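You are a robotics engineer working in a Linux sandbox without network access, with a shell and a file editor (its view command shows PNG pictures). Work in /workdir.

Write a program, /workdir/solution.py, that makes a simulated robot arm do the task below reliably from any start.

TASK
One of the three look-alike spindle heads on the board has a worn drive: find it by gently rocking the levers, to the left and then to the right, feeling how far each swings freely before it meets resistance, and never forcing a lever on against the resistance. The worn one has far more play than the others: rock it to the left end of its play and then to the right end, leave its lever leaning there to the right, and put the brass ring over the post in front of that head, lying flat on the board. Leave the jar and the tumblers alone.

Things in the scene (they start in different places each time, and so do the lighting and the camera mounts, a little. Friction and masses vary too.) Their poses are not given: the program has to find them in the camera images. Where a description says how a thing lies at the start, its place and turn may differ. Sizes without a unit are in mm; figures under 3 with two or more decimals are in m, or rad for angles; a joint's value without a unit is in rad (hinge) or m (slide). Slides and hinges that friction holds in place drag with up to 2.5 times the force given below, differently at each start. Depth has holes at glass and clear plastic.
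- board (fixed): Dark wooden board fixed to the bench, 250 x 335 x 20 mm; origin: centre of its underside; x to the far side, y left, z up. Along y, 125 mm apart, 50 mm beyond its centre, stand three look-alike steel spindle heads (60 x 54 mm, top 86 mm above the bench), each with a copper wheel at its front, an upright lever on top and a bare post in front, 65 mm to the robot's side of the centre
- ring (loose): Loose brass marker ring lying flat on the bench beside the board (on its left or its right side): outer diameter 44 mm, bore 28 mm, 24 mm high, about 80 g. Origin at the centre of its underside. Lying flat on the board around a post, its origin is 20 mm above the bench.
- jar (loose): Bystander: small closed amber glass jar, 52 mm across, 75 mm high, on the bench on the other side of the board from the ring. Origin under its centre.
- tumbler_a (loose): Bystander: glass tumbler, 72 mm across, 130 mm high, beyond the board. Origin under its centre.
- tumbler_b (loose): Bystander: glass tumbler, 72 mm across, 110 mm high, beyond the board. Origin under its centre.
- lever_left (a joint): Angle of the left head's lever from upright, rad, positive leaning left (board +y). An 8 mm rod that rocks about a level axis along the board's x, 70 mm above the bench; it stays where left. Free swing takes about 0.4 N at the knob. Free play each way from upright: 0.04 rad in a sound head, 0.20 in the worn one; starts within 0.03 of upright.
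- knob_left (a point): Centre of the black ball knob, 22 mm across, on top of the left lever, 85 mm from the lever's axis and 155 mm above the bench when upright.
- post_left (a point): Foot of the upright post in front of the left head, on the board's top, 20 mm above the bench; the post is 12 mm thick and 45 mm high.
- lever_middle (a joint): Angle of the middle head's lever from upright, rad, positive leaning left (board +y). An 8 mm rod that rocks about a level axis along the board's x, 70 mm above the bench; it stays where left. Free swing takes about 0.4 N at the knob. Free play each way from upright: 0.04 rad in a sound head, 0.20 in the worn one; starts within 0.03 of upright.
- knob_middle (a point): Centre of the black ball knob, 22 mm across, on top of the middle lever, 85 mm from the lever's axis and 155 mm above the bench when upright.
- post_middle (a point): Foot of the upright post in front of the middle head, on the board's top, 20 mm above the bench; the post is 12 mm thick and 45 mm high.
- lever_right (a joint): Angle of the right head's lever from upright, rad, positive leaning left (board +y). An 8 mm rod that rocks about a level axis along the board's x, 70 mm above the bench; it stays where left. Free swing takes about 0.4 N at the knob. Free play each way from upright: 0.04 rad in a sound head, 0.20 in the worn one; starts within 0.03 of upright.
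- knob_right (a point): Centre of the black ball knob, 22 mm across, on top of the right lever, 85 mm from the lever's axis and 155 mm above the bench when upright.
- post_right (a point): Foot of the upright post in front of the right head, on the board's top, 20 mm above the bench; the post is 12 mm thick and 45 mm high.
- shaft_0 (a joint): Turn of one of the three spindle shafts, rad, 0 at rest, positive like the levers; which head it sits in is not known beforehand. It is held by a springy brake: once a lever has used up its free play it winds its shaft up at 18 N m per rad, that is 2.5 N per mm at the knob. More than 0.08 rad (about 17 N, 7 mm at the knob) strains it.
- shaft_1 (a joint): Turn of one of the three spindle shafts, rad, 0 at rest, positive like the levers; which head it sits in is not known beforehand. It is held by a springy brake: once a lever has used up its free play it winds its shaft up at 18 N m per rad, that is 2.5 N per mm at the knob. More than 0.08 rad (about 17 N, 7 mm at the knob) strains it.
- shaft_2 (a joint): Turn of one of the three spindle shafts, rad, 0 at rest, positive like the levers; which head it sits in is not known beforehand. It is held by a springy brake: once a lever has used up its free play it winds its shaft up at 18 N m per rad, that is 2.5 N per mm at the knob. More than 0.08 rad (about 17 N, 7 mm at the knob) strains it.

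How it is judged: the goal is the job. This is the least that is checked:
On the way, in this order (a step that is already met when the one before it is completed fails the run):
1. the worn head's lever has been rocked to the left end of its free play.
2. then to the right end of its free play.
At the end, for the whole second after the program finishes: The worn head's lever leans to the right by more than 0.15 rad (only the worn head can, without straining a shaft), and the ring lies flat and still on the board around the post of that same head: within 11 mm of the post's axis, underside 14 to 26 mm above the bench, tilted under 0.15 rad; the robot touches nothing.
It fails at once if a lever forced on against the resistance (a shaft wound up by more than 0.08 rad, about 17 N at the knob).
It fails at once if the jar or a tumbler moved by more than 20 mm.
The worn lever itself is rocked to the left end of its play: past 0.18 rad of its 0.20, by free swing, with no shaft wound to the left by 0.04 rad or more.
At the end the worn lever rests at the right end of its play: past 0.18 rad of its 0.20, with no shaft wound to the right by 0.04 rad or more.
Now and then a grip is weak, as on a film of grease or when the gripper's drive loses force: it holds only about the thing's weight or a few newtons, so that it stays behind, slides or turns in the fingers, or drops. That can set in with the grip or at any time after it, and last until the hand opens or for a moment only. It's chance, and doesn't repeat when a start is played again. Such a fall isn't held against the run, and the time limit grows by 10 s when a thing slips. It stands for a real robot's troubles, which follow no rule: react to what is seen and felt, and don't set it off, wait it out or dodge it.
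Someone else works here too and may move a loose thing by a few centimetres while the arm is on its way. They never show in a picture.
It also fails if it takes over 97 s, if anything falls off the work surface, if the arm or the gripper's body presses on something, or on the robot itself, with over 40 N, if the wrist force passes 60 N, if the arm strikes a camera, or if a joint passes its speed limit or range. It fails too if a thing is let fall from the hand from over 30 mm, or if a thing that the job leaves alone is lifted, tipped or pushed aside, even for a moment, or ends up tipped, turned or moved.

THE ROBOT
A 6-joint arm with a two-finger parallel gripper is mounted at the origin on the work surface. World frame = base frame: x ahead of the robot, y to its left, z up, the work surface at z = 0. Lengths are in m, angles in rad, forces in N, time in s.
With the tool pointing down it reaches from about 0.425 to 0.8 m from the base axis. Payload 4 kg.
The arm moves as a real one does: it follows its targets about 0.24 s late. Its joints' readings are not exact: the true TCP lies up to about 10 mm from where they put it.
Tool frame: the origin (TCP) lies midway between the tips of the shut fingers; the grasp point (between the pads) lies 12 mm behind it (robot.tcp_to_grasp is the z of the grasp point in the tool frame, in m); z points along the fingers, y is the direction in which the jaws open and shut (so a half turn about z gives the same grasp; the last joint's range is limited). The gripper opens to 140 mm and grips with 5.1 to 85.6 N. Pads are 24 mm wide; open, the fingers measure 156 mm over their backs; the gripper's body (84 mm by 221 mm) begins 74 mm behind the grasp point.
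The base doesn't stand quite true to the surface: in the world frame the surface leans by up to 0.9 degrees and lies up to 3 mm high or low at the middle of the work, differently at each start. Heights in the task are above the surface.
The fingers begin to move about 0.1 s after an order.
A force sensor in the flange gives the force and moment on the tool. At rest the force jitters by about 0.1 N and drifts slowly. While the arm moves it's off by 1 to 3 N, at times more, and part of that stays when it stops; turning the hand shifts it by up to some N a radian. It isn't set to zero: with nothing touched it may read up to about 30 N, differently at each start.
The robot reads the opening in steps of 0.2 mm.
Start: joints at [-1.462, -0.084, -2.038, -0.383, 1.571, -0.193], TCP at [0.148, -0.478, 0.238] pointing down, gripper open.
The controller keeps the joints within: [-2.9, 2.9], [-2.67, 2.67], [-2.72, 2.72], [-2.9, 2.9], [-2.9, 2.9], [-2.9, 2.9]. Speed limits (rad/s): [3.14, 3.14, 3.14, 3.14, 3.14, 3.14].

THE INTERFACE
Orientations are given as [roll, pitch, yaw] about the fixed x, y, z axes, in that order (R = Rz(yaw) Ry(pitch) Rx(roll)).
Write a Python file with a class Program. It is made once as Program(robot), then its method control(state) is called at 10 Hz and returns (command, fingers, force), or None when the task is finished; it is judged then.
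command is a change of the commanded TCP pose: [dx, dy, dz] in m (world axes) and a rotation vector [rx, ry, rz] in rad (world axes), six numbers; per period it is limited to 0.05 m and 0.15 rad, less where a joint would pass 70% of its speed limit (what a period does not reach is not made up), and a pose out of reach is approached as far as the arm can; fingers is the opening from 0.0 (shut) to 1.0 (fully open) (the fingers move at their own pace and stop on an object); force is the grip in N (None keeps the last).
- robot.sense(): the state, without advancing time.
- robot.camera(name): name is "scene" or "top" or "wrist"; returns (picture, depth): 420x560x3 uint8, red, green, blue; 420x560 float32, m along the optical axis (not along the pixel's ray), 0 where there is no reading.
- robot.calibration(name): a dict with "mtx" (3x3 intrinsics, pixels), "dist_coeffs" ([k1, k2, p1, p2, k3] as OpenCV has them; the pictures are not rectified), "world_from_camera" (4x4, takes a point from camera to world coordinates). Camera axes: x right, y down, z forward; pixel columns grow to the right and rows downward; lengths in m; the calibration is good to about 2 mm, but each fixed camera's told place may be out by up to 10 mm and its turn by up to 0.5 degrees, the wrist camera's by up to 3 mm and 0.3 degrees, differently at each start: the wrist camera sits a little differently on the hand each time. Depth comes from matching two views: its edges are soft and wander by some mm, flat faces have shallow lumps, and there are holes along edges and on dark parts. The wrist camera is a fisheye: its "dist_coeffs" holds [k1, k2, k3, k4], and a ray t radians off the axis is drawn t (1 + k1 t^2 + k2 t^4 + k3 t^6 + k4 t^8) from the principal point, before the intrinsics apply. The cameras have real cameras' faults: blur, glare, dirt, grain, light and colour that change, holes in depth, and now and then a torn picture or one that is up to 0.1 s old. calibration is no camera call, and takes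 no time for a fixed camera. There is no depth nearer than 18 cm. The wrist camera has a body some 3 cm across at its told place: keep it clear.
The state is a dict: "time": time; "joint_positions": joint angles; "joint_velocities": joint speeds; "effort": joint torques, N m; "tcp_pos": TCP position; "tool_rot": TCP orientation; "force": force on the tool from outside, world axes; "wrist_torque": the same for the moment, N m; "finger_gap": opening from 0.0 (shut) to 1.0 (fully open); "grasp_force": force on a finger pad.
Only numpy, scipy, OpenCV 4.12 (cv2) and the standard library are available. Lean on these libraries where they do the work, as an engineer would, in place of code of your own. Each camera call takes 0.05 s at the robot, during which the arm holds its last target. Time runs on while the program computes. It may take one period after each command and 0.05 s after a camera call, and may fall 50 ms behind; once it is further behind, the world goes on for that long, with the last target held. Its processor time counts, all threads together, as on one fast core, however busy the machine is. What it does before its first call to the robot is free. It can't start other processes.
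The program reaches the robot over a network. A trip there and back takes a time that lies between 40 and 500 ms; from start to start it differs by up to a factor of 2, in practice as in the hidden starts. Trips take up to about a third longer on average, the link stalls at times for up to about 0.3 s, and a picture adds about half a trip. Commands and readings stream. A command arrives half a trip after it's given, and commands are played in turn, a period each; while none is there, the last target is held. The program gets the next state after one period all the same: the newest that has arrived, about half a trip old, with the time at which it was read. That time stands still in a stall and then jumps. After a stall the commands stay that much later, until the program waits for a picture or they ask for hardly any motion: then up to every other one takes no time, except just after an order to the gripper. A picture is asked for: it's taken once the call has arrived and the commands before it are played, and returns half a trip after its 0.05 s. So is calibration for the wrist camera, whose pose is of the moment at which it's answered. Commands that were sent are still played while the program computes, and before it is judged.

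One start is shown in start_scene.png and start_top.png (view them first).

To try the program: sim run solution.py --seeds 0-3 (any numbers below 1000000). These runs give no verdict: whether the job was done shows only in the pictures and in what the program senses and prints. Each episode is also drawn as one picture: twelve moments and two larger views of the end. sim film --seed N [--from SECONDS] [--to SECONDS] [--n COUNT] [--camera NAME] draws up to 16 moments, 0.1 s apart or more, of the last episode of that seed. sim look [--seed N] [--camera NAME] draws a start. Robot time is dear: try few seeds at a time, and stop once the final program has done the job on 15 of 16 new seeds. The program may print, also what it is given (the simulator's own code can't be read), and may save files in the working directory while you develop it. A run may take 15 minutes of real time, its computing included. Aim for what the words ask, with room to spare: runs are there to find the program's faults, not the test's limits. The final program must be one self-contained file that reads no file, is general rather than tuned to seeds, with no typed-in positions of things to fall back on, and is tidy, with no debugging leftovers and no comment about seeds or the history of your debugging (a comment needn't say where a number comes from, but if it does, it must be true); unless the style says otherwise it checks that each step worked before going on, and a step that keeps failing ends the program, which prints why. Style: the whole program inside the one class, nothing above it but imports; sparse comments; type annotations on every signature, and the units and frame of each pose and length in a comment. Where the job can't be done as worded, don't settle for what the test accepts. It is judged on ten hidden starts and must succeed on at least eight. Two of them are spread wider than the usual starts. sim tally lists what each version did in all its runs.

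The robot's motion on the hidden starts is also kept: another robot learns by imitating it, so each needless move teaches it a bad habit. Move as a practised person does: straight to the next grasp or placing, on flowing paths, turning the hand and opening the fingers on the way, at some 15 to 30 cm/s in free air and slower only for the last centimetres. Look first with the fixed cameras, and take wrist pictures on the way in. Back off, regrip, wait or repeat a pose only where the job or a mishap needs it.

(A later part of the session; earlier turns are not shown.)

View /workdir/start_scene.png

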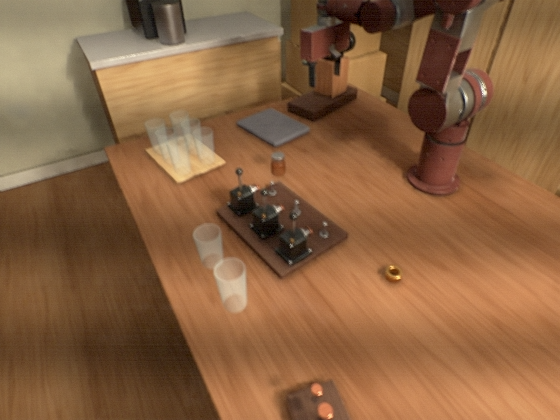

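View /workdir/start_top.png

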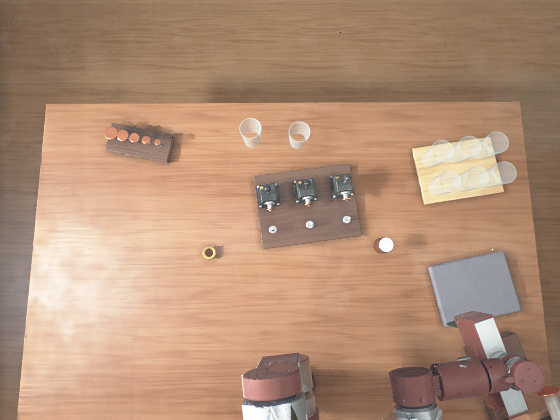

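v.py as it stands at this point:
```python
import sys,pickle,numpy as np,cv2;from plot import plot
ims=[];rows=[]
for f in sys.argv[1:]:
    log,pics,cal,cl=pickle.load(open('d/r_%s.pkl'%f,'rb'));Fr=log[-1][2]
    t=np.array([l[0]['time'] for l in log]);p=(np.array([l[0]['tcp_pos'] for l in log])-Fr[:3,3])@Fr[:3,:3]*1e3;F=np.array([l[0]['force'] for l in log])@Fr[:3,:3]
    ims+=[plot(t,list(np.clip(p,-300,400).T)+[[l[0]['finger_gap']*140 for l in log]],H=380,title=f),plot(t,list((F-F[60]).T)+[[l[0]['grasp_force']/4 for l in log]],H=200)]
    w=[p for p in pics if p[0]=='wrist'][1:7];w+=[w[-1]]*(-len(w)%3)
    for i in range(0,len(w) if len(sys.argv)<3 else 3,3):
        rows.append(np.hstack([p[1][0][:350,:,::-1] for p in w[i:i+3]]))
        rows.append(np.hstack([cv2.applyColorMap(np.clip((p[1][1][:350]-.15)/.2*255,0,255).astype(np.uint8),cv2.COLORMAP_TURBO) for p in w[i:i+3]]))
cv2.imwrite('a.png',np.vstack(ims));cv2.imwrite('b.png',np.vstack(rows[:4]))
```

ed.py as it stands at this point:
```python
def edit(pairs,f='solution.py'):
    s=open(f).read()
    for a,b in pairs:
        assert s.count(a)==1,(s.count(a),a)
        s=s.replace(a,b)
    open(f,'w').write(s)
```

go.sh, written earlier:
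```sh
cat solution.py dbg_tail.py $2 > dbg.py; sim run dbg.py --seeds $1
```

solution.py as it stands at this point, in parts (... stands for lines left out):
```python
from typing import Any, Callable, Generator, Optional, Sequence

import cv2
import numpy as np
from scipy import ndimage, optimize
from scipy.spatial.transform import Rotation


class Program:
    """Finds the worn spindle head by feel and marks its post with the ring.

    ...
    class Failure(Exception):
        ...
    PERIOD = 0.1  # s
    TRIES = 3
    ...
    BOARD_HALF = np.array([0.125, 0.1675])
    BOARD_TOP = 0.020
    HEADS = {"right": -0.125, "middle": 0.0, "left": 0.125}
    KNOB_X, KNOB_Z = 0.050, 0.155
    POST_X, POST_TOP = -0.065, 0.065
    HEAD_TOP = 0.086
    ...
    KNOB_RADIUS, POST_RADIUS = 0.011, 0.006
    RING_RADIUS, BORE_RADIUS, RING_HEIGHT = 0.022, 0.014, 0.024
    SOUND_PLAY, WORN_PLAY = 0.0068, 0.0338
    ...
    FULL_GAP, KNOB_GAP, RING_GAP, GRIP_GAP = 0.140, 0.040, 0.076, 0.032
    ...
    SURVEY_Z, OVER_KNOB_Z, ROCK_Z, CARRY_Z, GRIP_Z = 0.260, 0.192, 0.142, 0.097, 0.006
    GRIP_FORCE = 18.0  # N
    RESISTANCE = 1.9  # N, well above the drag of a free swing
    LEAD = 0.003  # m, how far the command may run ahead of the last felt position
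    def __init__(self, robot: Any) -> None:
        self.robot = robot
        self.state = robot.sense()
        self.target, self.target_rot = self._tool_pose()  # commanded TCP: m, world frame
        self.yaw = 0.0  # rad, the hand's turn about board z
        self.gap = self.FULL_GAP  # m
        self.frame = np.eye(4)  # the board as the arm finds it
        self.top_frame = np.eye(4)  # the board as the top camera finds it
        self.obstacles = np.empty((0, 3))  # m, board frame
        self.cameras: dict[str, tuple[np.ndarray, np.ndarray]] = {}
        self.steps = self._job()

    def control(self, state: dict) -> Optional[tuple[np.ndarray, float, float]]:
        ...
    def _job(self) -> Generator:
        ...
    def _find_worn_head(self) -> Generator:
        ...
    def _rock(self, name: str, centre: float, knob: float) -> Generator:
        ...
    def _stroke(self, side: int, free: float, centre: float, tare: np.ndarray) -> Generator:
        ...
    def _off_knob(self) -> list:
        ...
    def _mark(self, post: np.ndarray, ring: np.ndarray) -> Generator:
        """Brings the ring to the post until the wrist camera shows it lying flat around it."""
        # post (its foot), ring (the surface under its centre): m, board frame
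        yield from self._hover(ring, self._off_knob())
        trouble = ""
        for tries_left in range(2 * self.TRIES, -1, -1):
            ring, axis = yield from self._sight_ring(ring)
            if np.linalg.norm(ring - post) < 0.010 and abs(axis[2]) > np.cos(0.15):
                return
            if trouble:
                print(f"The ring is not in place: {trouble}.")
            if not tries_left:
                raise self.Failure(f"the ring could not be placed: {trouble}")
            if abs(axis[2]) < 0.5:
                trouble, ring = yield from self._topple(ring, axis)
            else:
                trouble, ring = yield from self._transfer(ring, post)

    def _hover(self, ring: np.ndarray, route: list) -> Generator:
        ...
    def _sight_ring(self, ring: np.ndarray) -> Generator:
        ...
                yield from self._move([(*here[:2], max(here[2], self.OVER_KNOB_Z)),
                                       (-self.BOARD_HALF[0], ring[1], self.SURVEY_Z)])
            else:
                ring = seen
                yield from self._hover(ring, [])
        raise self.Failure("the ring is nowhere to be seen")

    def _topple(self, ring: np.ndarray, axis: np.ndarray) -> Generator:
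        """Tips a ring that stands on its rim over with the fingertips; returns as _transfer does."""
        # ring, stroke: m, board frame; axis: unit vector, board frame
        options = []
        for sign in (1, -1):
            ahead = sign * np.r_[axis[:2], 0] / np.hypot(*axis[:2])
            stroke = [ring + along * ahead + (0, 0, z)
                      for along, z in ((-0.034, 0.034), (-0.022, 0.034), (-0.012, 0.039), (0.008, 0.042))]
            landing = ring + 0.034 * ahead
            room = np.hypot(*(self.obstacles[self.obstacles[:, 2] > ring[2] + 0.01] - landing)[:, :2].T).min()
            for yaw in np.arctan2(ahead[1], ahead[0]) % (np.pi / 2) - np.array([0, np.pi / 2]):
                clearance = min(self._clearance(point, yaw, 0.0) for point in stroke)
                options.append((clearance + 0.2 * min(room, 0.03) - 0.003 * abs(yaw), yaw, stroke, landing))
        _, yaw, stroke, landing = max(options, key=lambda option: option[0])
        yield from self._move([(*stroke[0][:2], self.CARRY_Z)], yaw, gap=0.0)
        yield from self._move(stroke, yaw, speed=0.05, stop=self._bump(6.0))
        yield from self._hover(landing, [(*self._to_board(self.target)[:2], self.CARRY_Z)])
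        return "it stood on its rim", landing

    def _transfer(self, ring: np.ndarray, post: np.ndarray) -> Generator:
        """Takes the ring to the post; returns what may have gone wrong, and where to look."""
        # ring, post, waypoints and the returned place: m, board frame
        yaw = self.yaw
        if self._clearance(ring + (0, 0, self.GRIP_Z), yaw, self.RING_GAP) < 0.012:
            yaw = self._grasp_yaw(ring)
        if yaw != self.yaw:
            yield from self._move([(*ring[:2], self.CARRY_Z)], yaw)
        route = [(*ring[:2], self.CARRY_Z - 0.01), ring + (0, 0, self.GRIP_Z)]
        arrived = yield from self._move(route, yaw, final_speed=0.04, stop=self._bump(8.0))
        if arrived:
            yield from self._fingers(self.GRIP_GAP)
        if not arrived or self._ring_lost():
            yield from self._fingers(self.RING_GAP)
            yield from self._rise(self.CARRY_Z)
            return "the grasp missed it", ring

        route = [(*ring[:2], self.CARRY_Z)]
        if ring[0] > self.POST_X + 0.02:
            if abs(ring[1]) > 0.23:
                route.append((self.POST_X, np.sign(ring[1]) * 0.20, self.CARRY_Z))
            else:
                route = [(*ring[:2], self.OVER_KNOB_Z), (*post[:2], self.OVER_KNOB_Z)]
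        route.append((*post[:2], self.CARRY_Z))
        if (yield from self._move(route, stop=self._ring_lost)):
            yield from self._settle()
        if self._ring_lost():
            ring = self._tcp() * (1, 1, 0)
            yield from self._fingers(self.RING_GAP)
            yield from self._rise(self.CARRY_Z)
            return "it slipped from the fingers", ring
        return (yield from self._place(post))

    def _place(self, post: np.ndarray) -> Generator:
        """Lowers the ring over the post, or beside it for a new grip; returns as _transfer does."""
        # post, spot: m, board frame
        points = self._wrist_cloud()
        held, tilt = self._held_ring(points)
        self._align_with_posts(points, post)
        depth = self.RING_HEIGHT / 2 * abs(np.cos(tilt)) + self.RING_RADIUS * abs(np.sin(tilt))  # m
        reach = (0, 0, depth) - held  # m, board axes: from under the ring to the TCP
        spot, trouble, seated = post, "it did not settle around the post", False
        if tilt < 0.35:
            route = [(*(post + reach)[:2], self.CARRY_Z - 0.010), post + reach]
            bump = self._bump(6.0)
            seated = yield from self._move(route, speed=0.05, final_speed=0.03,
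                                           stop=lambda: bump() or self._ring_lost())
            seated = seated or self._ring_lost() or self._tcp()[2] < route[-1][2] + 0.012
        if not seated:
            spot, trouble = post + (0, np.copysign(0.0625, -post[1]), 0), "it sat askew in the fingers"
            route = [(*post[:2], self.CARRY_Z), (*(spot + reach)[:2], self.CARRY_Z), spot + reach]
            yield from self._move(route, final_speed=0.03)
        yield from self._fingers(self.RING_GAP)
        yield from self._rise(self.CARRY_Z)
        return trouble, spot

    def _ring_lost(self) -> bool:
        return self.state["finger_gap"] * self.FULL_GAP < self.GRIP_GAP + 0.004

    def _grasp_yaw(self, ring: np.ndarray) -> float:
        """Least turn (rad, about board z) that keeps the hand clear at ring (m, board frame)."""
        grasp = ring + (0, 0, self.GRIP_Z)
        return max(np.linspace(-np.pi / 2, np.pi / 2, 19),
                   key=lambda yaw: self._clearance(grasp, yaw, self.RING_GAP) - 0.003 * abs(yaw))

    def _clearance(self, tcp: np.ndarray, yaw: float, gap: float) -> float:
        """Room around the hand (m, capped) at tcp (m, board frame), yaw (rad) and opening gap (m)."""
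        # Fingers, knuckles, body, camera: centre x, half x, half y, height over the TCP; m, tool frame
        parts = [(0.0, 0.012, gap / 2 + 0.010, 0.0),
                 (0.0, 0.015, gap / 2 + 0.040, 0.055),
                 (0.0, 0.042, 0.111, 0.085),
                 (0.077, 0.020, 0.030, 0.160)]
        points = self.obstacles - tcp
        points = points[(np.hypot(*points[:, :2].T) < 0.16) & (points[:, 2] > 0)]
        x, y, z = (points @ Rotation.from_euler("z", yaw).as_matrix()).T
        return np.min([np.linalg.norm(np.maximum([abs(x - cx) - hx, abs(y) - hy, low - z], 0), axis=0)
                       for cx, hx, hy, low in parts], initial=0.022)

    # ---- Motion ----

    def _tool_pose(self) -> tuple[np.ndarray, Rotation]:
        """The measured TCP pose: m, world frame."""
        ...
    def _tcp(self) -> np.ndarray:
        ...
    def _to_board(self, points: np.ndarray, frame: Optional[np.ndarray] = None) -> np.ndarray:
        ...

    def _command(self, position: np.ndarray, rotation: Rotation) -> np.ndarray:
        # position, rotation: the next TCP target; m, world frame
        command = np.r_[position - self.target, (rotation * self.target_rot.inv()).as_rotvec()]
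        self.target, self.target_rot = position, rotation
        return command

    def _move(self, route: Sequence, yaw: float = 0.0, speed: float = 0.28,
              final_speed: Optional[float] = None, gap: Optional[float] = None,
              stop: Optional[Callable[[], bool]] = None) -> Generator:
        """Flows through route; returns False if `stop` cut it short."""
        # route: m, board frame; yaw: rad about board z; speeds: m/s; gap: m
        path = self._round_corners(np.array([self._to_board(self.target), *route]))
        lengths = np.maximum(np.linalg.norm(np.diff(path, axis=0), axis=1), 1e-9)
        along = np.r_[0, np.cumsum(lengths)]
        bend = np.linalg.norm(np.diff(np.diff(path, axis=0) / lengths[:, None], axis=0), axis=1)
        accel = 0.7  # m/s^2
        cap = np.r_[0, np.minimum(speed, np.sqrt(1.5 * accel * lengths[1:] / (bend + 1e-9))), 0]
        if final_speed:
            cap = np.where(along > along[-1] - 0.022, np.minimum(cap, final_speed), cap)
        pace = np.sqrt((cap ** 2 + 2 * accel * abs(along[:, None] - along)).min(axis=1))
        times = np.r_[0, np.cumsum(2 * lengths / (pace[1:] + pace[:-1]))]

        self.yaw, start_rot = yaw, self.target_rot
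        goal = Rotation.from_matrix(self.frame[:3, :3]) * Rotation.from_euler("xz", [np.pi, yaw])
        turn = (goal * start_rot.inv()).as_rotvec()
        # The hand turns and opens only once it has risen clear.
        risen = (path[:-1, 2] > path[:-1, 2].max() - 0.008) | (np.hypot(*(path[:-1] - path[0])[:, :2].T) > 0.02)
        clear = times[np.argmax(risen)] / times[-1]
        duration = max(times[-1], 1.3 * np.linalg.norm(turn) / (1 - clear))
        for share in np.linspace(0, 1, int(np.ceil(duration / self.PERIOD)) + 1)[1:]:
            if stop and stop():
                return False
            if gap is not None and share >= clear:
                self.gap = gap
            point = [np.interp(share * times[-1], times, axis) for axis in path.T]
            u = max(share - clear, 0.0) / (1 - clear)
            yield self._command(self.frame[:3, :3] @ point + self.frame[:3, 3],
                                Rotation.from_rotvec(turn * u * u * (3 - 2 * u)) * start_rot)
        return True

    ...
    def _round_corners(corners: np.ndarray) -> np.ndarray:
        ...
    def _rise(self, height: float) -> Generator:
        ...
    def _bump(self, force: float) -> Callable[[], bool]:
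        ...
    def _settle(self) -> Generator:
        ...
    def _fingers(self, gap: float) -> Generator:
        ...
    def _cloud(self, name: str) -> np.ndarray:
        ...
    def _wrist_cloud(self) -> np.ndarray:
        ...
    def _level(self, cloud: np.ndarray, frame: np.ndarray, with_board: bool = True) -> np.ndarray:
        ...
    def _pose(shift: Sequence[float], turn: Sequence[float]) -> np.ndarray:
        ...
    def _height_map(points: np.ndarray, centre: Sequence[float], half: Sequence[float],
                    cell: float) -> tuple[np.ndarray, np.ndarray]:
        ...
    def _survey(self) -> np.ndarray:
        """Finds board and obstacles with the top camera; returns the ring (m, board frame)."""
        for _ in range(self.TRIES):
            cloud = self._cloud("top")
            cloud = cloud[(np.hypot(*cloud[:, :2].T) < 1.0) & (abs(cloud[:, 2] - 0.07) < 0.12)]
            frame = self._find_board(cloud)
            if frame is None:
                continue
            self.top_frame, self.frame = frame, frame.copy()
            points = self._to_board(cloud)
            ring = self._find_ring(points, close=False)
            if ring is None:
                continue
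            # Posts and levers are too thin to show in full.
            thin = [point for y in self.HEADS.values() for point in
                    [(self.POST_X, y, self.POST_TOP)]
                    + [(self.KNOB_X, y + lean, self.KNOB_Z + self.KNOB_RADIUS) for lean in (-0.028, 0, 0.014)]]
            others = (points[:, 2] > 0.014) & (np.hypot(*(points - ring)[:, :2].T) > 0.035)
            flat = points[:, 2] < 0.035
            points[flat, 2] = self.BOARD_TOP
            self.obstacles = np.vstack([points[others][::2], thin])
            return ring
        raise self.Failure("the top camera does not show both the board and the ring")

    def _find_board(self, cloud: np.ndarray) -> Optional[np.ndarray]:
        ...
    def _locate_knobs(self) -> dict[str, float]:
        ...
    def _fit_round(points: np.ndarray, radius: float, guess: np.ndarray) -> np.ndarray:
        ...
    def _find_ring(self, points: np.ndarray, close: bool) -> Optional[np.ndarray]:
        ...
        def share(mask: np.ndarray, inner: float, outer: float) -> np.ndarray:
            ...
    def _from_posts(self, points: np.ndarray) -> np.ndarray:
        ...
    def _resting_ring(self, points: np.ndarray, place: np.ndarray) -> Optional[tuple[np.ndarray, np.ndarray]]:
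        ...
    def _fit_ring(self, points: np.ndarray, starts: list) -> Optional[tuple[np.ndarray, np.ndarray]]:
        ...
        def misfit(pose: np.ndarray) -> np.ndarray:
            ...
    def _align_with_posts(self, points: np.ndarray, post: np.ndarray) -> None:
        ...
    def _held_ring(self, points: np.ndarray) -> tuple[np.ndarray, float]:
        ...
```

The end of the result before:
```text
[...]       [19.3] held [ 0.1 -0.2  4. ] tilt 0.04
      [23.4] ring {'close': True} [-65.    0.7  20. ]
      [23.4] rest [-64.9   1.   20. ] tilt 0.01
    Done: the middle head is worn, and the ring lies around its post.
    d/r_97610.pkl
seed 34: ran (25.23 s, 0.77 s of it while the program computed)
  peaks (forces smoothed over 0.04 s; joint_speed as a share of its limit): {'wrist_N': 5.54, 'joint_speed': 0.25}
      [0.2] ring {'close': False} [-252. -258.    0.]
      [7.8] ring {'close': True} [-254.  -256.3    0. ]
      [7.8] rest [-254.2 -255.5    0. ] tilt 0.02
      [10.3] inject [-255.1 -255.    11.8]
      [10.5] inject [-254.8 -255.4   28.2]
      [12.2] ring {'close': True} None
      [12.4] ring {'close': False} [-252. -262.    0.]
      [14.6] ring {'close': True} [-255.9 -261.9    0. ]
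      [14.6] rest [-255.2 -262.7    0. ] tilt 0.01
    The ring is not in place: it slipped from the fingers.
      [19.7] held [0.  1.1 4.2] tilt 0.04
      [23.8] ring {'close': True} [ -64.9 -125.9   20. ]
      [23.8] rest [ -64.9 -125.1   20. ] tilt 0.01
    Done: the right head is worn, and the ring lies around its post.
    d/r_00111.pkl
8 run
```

```bash
cd /workdir; python3 v.py 78795; python3 - <<'E'
import pickle,numpy as np
log=pickle.load(open('d/r_78795.pkl','rb'))[0]
for l in log:
    s=l[0];Fr=l[2]
    if 18.3<s['time']<20.3 or 28<s['time']<29.6: print('%.2f'%s['time'],((s['tcp_pos']-Fr[:3,3])@Fr[:3,:3]*1e3).round(1),(s['force']-log[170][0]['force']).round(1),'pad %.2f gap %.1f'%(s['grasp_force'],s['finger_gap']*140))
E
sim film --seed 27 --from 18.3 --to 20.3 --n 12 --camera wrist
```

View /workdir/a.png

```text
18.32 [-123.3  -99.5   76.5] [ 0.1 -0.4 -0.2] pad 0.00 gap 0.5
18.43 [-123.4  -99.4   72.6] [-0.1 -0.6  0.8] pad 0.00 gap 0.5
18.53 [-123.   -99.6   69.6] [0.6 0.2 0.5] pad 0.00 gap 0.5
18.63 [-123.1  -99.5   65.3] [ 0.8 -0.7  0.6] pad 0.00 gap 0.5
18.72 [-123.2  -99.5   61.5] [ 0.1 -0.1  0.7] pad 0.00 gap 0.5
18.84 [-123.3  -99.5   55.6] [-0.2 -0.1  0.1] pad 0.00 gap 0.5
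18.91 [-123.4  -99.5   52.4] [-0.1 -0.3  1. ] pad 0.00 gap 0.5
19.04 [-123.8  -99.3   46.1] [ 0.2 -0.1  0.4] pad 0.00 gap 0.5
19.14 [-124.9  -99.1   41.5] [0.2 0.1 0.8] pad 0.00 gap 0.5
19.24 [-127.3  -99.2   37.8] [ 0.1 -0.4  0. ] pad 0.00 gap 0.5
19.33 [-130.5  -99.4   36.1] [0.5 0.2 0.5] pad 0.00 gap 0.5
19.44 [-135.   -99.6   35.5] [-0.1 -0.3 -0.3] pad 0.10 gap 0.5
19.52 [-138.6  -99.8   36.2] [0.1 0.4 0. ] pad 0.07 gap 0.5
19.64 [-143.4 -100.3   37.9] [-0.3 -0.2  0.3] pad 0.07 gap 0.5
19.74 [-147.9 -100.5   39.1] [ 0.3 -0.  -0.1] pad 0.07 gap 0.5
19.85 [-152.9 -100.7   40.1] [0. 0. 0.] pad 0.07 gap 0.5
19.93 [-156.4 -100.8   40.7] [ 0.7  0.2 -0.4] pad 0.06 gap 0.5
20.02 [-160.5 -100.9   41.4] [ 0.4 -0.3  0. ] pad 0.06 gap 0.5
20.10 [-162.5 -101.    42.5] [-0.1 -0.1 -0.6] pad 0.07 gap 0.5
20.24 [-164.8 -100.9   48.8] [ 0.1  0.6 -0.7] pad 0.00 gap 0.5
28.04 [-238.3 -111.    69.1] [ 0.1 -0.4  1. ] pad 0.00 gap 0.5
28.12 [-237.9 -111.1   65.5] [-0.6 -0.3  0.3] pad 0.00 gap 0.5
28.20 [-237.4 -111.2   61.5] [-0.  -0.3 -0.2] pad 0.00 gap 0.5
28.33 [-237.  -111.2   54.9] [ 0.4 -0.4  0.4] pad 0.00 gap 0.5
28.39 [-236.9 -111.    51.8] [-0.1 -0.4  0.9] pad 0.00 gap 0.5
28.39 [-236.9 -111.    51.8] [-0.1 -0.4  0.9] pad 0.00 gap 0.5
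28.64 [-233.  -110.8   43.6] [-5.1 -0.8 22.9] pad 11.28 gap 0.5
28.73 [-229.5 -111.4   43.5] [-6.  -0.8 26.4] pad 13.23 gap 0.5
28.84 [-226.1 -111.3   43.5] [-5.6 -0.9 23.6] pad 11.70 gap 0.5
28.93 [-223.3 -110.8   43.6] [-4.8 -0.9 20.1] pad 10.06 gap 0.5
29.02 [-220.5 -110.3   43.7] [-3.3 -1.5 15.3] pad 7.70 gap 0.5
29.13 [-219.  -108.9   44.1] [-0.3 -1.6  4. ] pad 2.09 gap 0.5
29.24 [-219.8 -107.    47.1] [-0.5  0.  -1.2] pad 0.00 gap 0.5
29.34 [-218.6 -107.2   56.6] [ 0.1  0.2 -1. ] pad 0.00 gap 0.5
29.44 [-217.2 -107.5   68.7] [ 0.7 -0.8 -1. ] pad 0.00 gap 0.7
29.54 [-214.4 -107.6   80.3] [ 0.3 -0.7  0.3] pad 0.00 gap 15.9
picture: /workdir/pics/part_0_27.png
```

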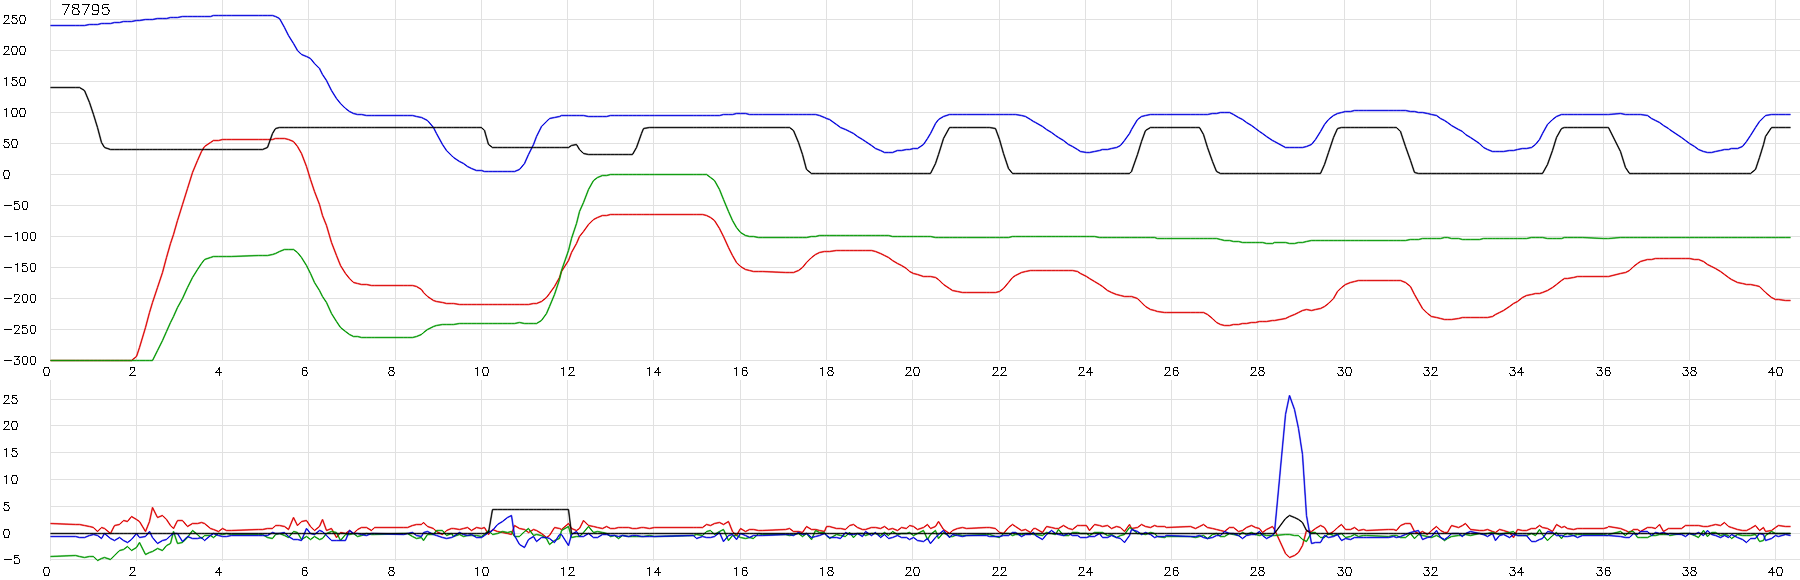

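```bash
cd /workdir; python3 - <<'E'
from ed import edit
s=open('solution.py').read()
def span(a,b):
    i=s.index(a);return s[i:s.index(b,i)] if b else s[i:]
edit([
("import ndimage, optimize","import ndimage, optimize, spatial"),
("self._topple(ring, axis)","self._lay_flat(ring, axis)"),
("        self.cameras: dict","        self.bare_bench = np.empty((0, 2))  # m, board frame\n        self.cameras: dict"),
(span("    def _topple(","    def _place("),'''    def _transfer(self, ring: np.ndarray, post: np.ndarray) -> Generator:
        """Takes the ring to the post; returns what may have gone wrong, and where to look."""
        # ring, post and the returned place: m, board frame
        grasp, yaw = ring + (0, 0, self.GRIP_Z), self.yaw
        if self._clearance(grasp, yaw) < 0.012:
            yaw = self._grasp_yaw(ring)
        mishap = yield from self._fetch(grasp, yaw, post, 0.0)
        return mishap or (yield from self._place(post))

    def _lay_flat(self, ring: np.ndarray, axis: np.ndarray) -> Generator:
        """Sets a ring that stands on its rim down past its balance; returns as _transfer does."""
        # ring, spot: m, board frame; axis, ahead, up: unit vectors, board frame
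        spot, yaw = self._free_spot(ring)
        grasp_yaw = (np.arctan2(axis[1], axis[0]) + np.pi / 2) % np.pi - np.pi / 2
        mishap = yield from self._fetch(ring + (0, 0, self.RING_RADIUS - 0.010), grasp_yaw, spot, yaw)
        if mishap:
            return mishap
        lean = 0.7  # rad
        ahead = np.array([np.cos(yaw), np.sin(yaw), 0])
        up = np.sin(lean) * ahead + (0, 0, np.cos(lean))
        tcp = spot + (0, 0, self._ring_depth(np.pi / 2 - lean) + 0.002) - 0.010 * up  # m, board frame
        yield from self._move([tcp], yaw, lean, speed=0.08, final_speed=0.03)
        yield from self._fingers(self.RING_GAP)
        spot = spot + 0.018 * ahead
        yield from self._move([(*(spot + 0.020 * ahead)[:2], self.CARRY_Z)], yaw)
        return "it stood on its rim", spot

    def _free_spot(self, near: np.ndarray) -> tuple[np.ndarray, float]:
        """A spot (m, board frame) and heading (rad, board z) with bare bench to lean the hand over."""
        bare = spatial.cKDTree(self.bare_bench)
        footprint = np.mgrid[-0.04:0.22:0.015, -0.135:0.14:0.015].reshape(2, -1).T  # m, along and across
        options = []
        for x, y, yaw in np.mgrid[-0.23:-0.06:0.04, -0.4:0.41:0.05, -1.5:1.6:0.5].reshape(3, -1).T:
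            spot, turn = np.array([x, y, 0]), Rotation.from_euler("z", yaw).as_matrix()
            outward = spot - self._to_board(np.zeros(3))
            if 0.46 < np.linalg.norm(outward) < 0.62 and outward @ turn[:, 0] > 0:
                gaps = bare.query(footprint @ turn[:2, :2].T + (x, y), distance_upper_bound=0.006)[0]
                options.append((np.isinf(gaps).mean() + 0.02 * np.linalg.norm(spot - near), spot, yaw))
        cost, spot, yaw = min(options, key=lambda option: option[0])
        if cost > 0.03:
            raise self.Failure("there is no room to lay the ring flat")
        return spot, yaw

    def _fetch(self, grasp: np.ndarray, grasp_yaw: float, goal: np.ndarray, goal_yaw: float) -> Generator:
        """Grasps the ring and holds it above goal; returns None, or the mishap and where to look."""
        # grasp (TCP), goal, route: m, board frame; yaws: rad about board z
        if not 0.375 < np.hypot(*(grasp - self._to_board(np.zeros(3)))[:2]) < 0.85:
            raise self.Failure("the ring is out of reach")
        if self._clearance(grasp, grasp_yaw) == 0:
            raise self.Failure("there is no room for the hand at the ring")
        if grasp_yaw != self.yaw:
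            yield from self._move([(*grasp[:2], self.CARRY_Z)], grasp_yaw)
        route = [(*grasp[:2], self.CARRY_Z - 0.010), grasp]
        arrived = yield from self._move(route, grasp_yaw, final_speed=0.04, stop=self._bump(8.0))
        if arrived:
            yield from self._fingers(self.GRIP_GAP)
        if not arrived or self._ring_lost():
            trouble = "the grasp missed it"
        else:
            route = [(*grasp[:2], self.CARRY_Z)]
            if grasp[0] > self.POST_X + 0.02:  # the heads may be in the way
                if abs(grasp[1]) > 0.21:
                    route.append((self.POST_X, np.copysign(0.19, grasp[1]), self.CARRY_Z))
                else:
                    route = [(*grasp[:2], self.OVER_KNOB_Z), (*goal[:2], self.OVER_KNOB_Z)]
            route.append((*goal[:2], self.CARRY_Z))
            if (yield from self._move(route, goal_yaw, stop=self._ring_lost)):
                yield from self._settle()
            if not self._ring_lost():
                return None
            trouble = "it slipped from the fingers"
        lost_at = self._tcp() * (1, 1, 0)
        yield from self._fingers(self.RING_GAP)
        yield from self._rise(self.CARRY_Z)
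        return trouble, lost_at

'''),
("""        depth = self.RING_HEIGHT / 2 * abs(np.cos(tilt)) + self.RING_RADIUS * abs(np.sin(tilt))  # m
        reach = (0, 0, depth) - held""","""        reach = (0, 0, self._ring_depth(tilt) - 0.001) - held"""),
("    def _ring_lost(",'''    def _ring_depth(self, tilt: float) -> float:
        """How far (m) the ring reaches below its centre at a tilt (rad) from flat."""
        return self.RING_HEIGHT / 2 * np.cos(tilt) + self.RING_RADIUS * np.sin(tilt)

    def _ring_lost('''),
("self._clearance(grasp, yaw, self.RING_GAP) - 0.003","self._clearance(grasp, yaw) - 0.003"),
("yaw: float, gap: float) -> float:","yaw: float) -> float:"),
("Room around the hand (m, capped) at tcp (m, board frame), yaw (rad) and opening gap (m).","Room around the open hand (m, capped) at tcp (m, board frame) and yaw (rad)."),
("0.012, gap / 2","0.012, self.RING_GAP / 2"),("0.015, gap / 2","0.015, self.RING_GAP / 2"),
("yaw: float = 0.0, speed: float = 0.28,","yaw: float = 0.0, lean: float = 0.0, speed: float = 0.28,"),
("yaw: rad about board z; speeds","yaw (about board z), lean (from it): rad; speeds"),
('Rotation.from_euler("xz", [np.pi, yaw])','Rotation.from_euler("xyz", [np.pi, lean, yaw])'),
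("""            others = (points[:, 2] > 0.014) & (np.hypot(*(points - ring)[:, :2].T) > 0.035)
            flat = points[:, 2] < 0.035
            points[flat, 2] = self.BOARD_TOP
            self.obstacles = np.vstack([points[others][::2], thin])
""","""            points[np.hypot(*(points - ring)[:, :2].T) < 0.035, 2] = 0.0
            self.bare_bench = points[abs(points[:, 2]) < 0.008, :2]
            solid = points[points[:, 2] > 0.014][::2]
            solid[solid[:, 2] < 0.035, 2] = self.BOARD_TOP
            self.obstacles = np.vstack([solid, thin])
"""),
])
E
cat inj.py > inj2.py; cat >> inj2.py <<'E'
    def _place(s,post):
        if not getattr(s,'once',0):
            s.once=1
            s._held_ring=lambda p:(np.array([0,0,.005]),.36)
            o=yield from super()._place(post); del s._held_ring; s.when=s.n+s.rng.integers(50,68); return o
        return (yield from super()._place(post))
    def _mark(s,*a):
        s.when=10**6; yield from super()._mark(*a)
E
bash go.sh 27 inj.py | grep -v -e printed -e peakN; cp $(ls -t pics/film_*_27.png | head -1) c.png;  bash go.sh 35-37 inj2.py | grep -v -e drawn -e printed -e peakN
```

View /workdir/c.png

```text
seed 27: ran (40.32 s, 0.96 s of it while the program computed)
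  peaks (forces smoothed over 0.04 s; joint_speed as a share of its limit): {'wrist_N': 5.66, 'joint_speed': 0.44}; upsets: ['ring was moved 32 mm at 2.0 s']
      [0.2] ring {'close': False} [-180. -264.    0.]
      [8.0] ring {'close': True} [-212.1 -238.2    0. ]
      [8.0] rest [-210.2 -239.9    0. ] tilt 0.01
      [11.7] inject [-182.5 -193.6   93.7]
      [11.8] inject [-167.5 -169.2   95.5]
      [14.3] ring {'close': True} None
      [14.6] ring {'close': False} [-168.  -96.    0.]
      [16.9] ring {'close': True} [-172.1  -98.3    0. ]
      [16.9] rest [-170.8  -94.2    0. ] tilt 1.56
    The ring is not in place: it slipped from the fingers.
      [28.2] ring {'close': True} [-192.  -266.6    0. ]
      [28.2] rest [-191.  -267.4    0. ] tilt 0.01
    The ring is not in place: it stood on its rim.
      [34.4] held [ 0.6 -2.1  5.4] tilt 0.06
      [38.8] ring {'close': True} [-65.5   0.4  20. ]
      [38.8] rest [-65.2   0.3  20. ] tilt 0.01
    Done: the middle head is worn, and the ring lies around its post.
    d/r_78795.pkl
seed 27 drawn, picture: /workdir/pics/film_39_27.png
1 run
seed 35: ran (36.69 s, 0.63 s of it while the program computed)
  peaks (forces smoothed over 0.04 s; joint_speed as a share of its limit): {'wrist_N': 3.23, 'joint_speed': 0.35}; upsets: ['ring was moved 22 mm at 1.9 s']
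      [0.2] ring {'close': False} [ -16. -332.    0.]
      [7.1] ring {'close': True} [ -17.8 -353.9    0. ]
      [7.1] rest [ -17.2 -354.1    0. ] tilt 0.00
      [16.4] ring {'close': True} [-67.  -59.8  20. ]
      [16.4] rest [-65.9 -60.4  20. ] tilt 0.00
    The ring is not in place: it sat askew in the fingers.
      [21.5] inject [-65.8 -60.2  62. ]
      [21.6] inject [-65.7 -60.2  67.5]
      [24.6] ring {'close': True} [-81.4 -56.1  20. ]
      [24.6] rest [-81.6 -57.3  20. ] tilt 0.01
    The ring is not in place: it slipped from the fingers.
      [31.0] held [-0.5 -0.6  4.5] tilt 0.01
      [35.2] ring {'close': True} [ -66.5 -124.6   20. ]
      [35.2] rest [ -65.3 -124.6   20. ] tilt 0.01
    Done: the right head is worn, and the ring lies around its post.
    d/r_18798.pkl
seed 36: stopped at 22.72 s: the force at the wrist passed 60 N (22.72 s, 0.45 s of it while the program computed)
  peaks (forces smoothed over 0.04 s; joint_speed as a share of its limit): {'wrist_N': 63.46, 'joint_speed': 0.3}
      [0.1] ring {'close': False} [-134.  254.    0.]
      [7.4] ring {'close': True} [-131.5  251.3    0. ]
      [7.4] rest [-132.1  251.7    0. ] tilt 0.01
      [15.9] ring {'close': True} [-66.9  62.   20. ]
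      [15.9] rest [-64.7  62.   20. ] tilt 0.01
    The ring is not in place: it sat askew in the fingers.
      [20.8] held [-1.2 -1.3  3.9] tilt 0.03
      [21.8] inject [-63.3 126.5  69.2]
      [22.0] inject [-63.3 126.7  58. ]
seed 37: ran (36.74 s, 0.63 s of it while the program computed)
  peaks (forces smoothed over 0.04 s; joint_speed as a share of its limit): {'wrist_N': 3.47, 'joint_speed': 0.35}
      [0.2] ring {'close': False} [-128.  290.    0.]
      [8.1] ring {'close': True} [-127.8  291.2    0. ]
      [8.1] rest [-127.8  291.2    0. ] tilt 0.00
      [17.8] ring {'close': True} [-67.  -62.8  20. ]
      [17.8] rest [-65.9 -64.4  20. ] tilt 0.01
    The ring is not in place: it sat askew in the fingers.
      [23.2] inject [-65.7 -64.5  76.8]
      [23.3] inject [-65.7 -64.8  81.5]
      [25.8] ring {'close': True} [-61.1 -62.8  20. ]
      [25.8] rest [-59.5 -62.4  20. ] tilt 0.01
    The ring is not in place: it slipped from the fingers.
      [30.9] held [-1.   0.7  4.9] tilt 0.02
      [35.2] ring {'close': True} [ -64.  -126.1   20. ]
      [35.2] rest [ -65.3 -125.6   20. ] tilt 0.01
    Done: the right head is worn, and the ring lies around its post.
    d/r_40914.pkl
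3 run
```

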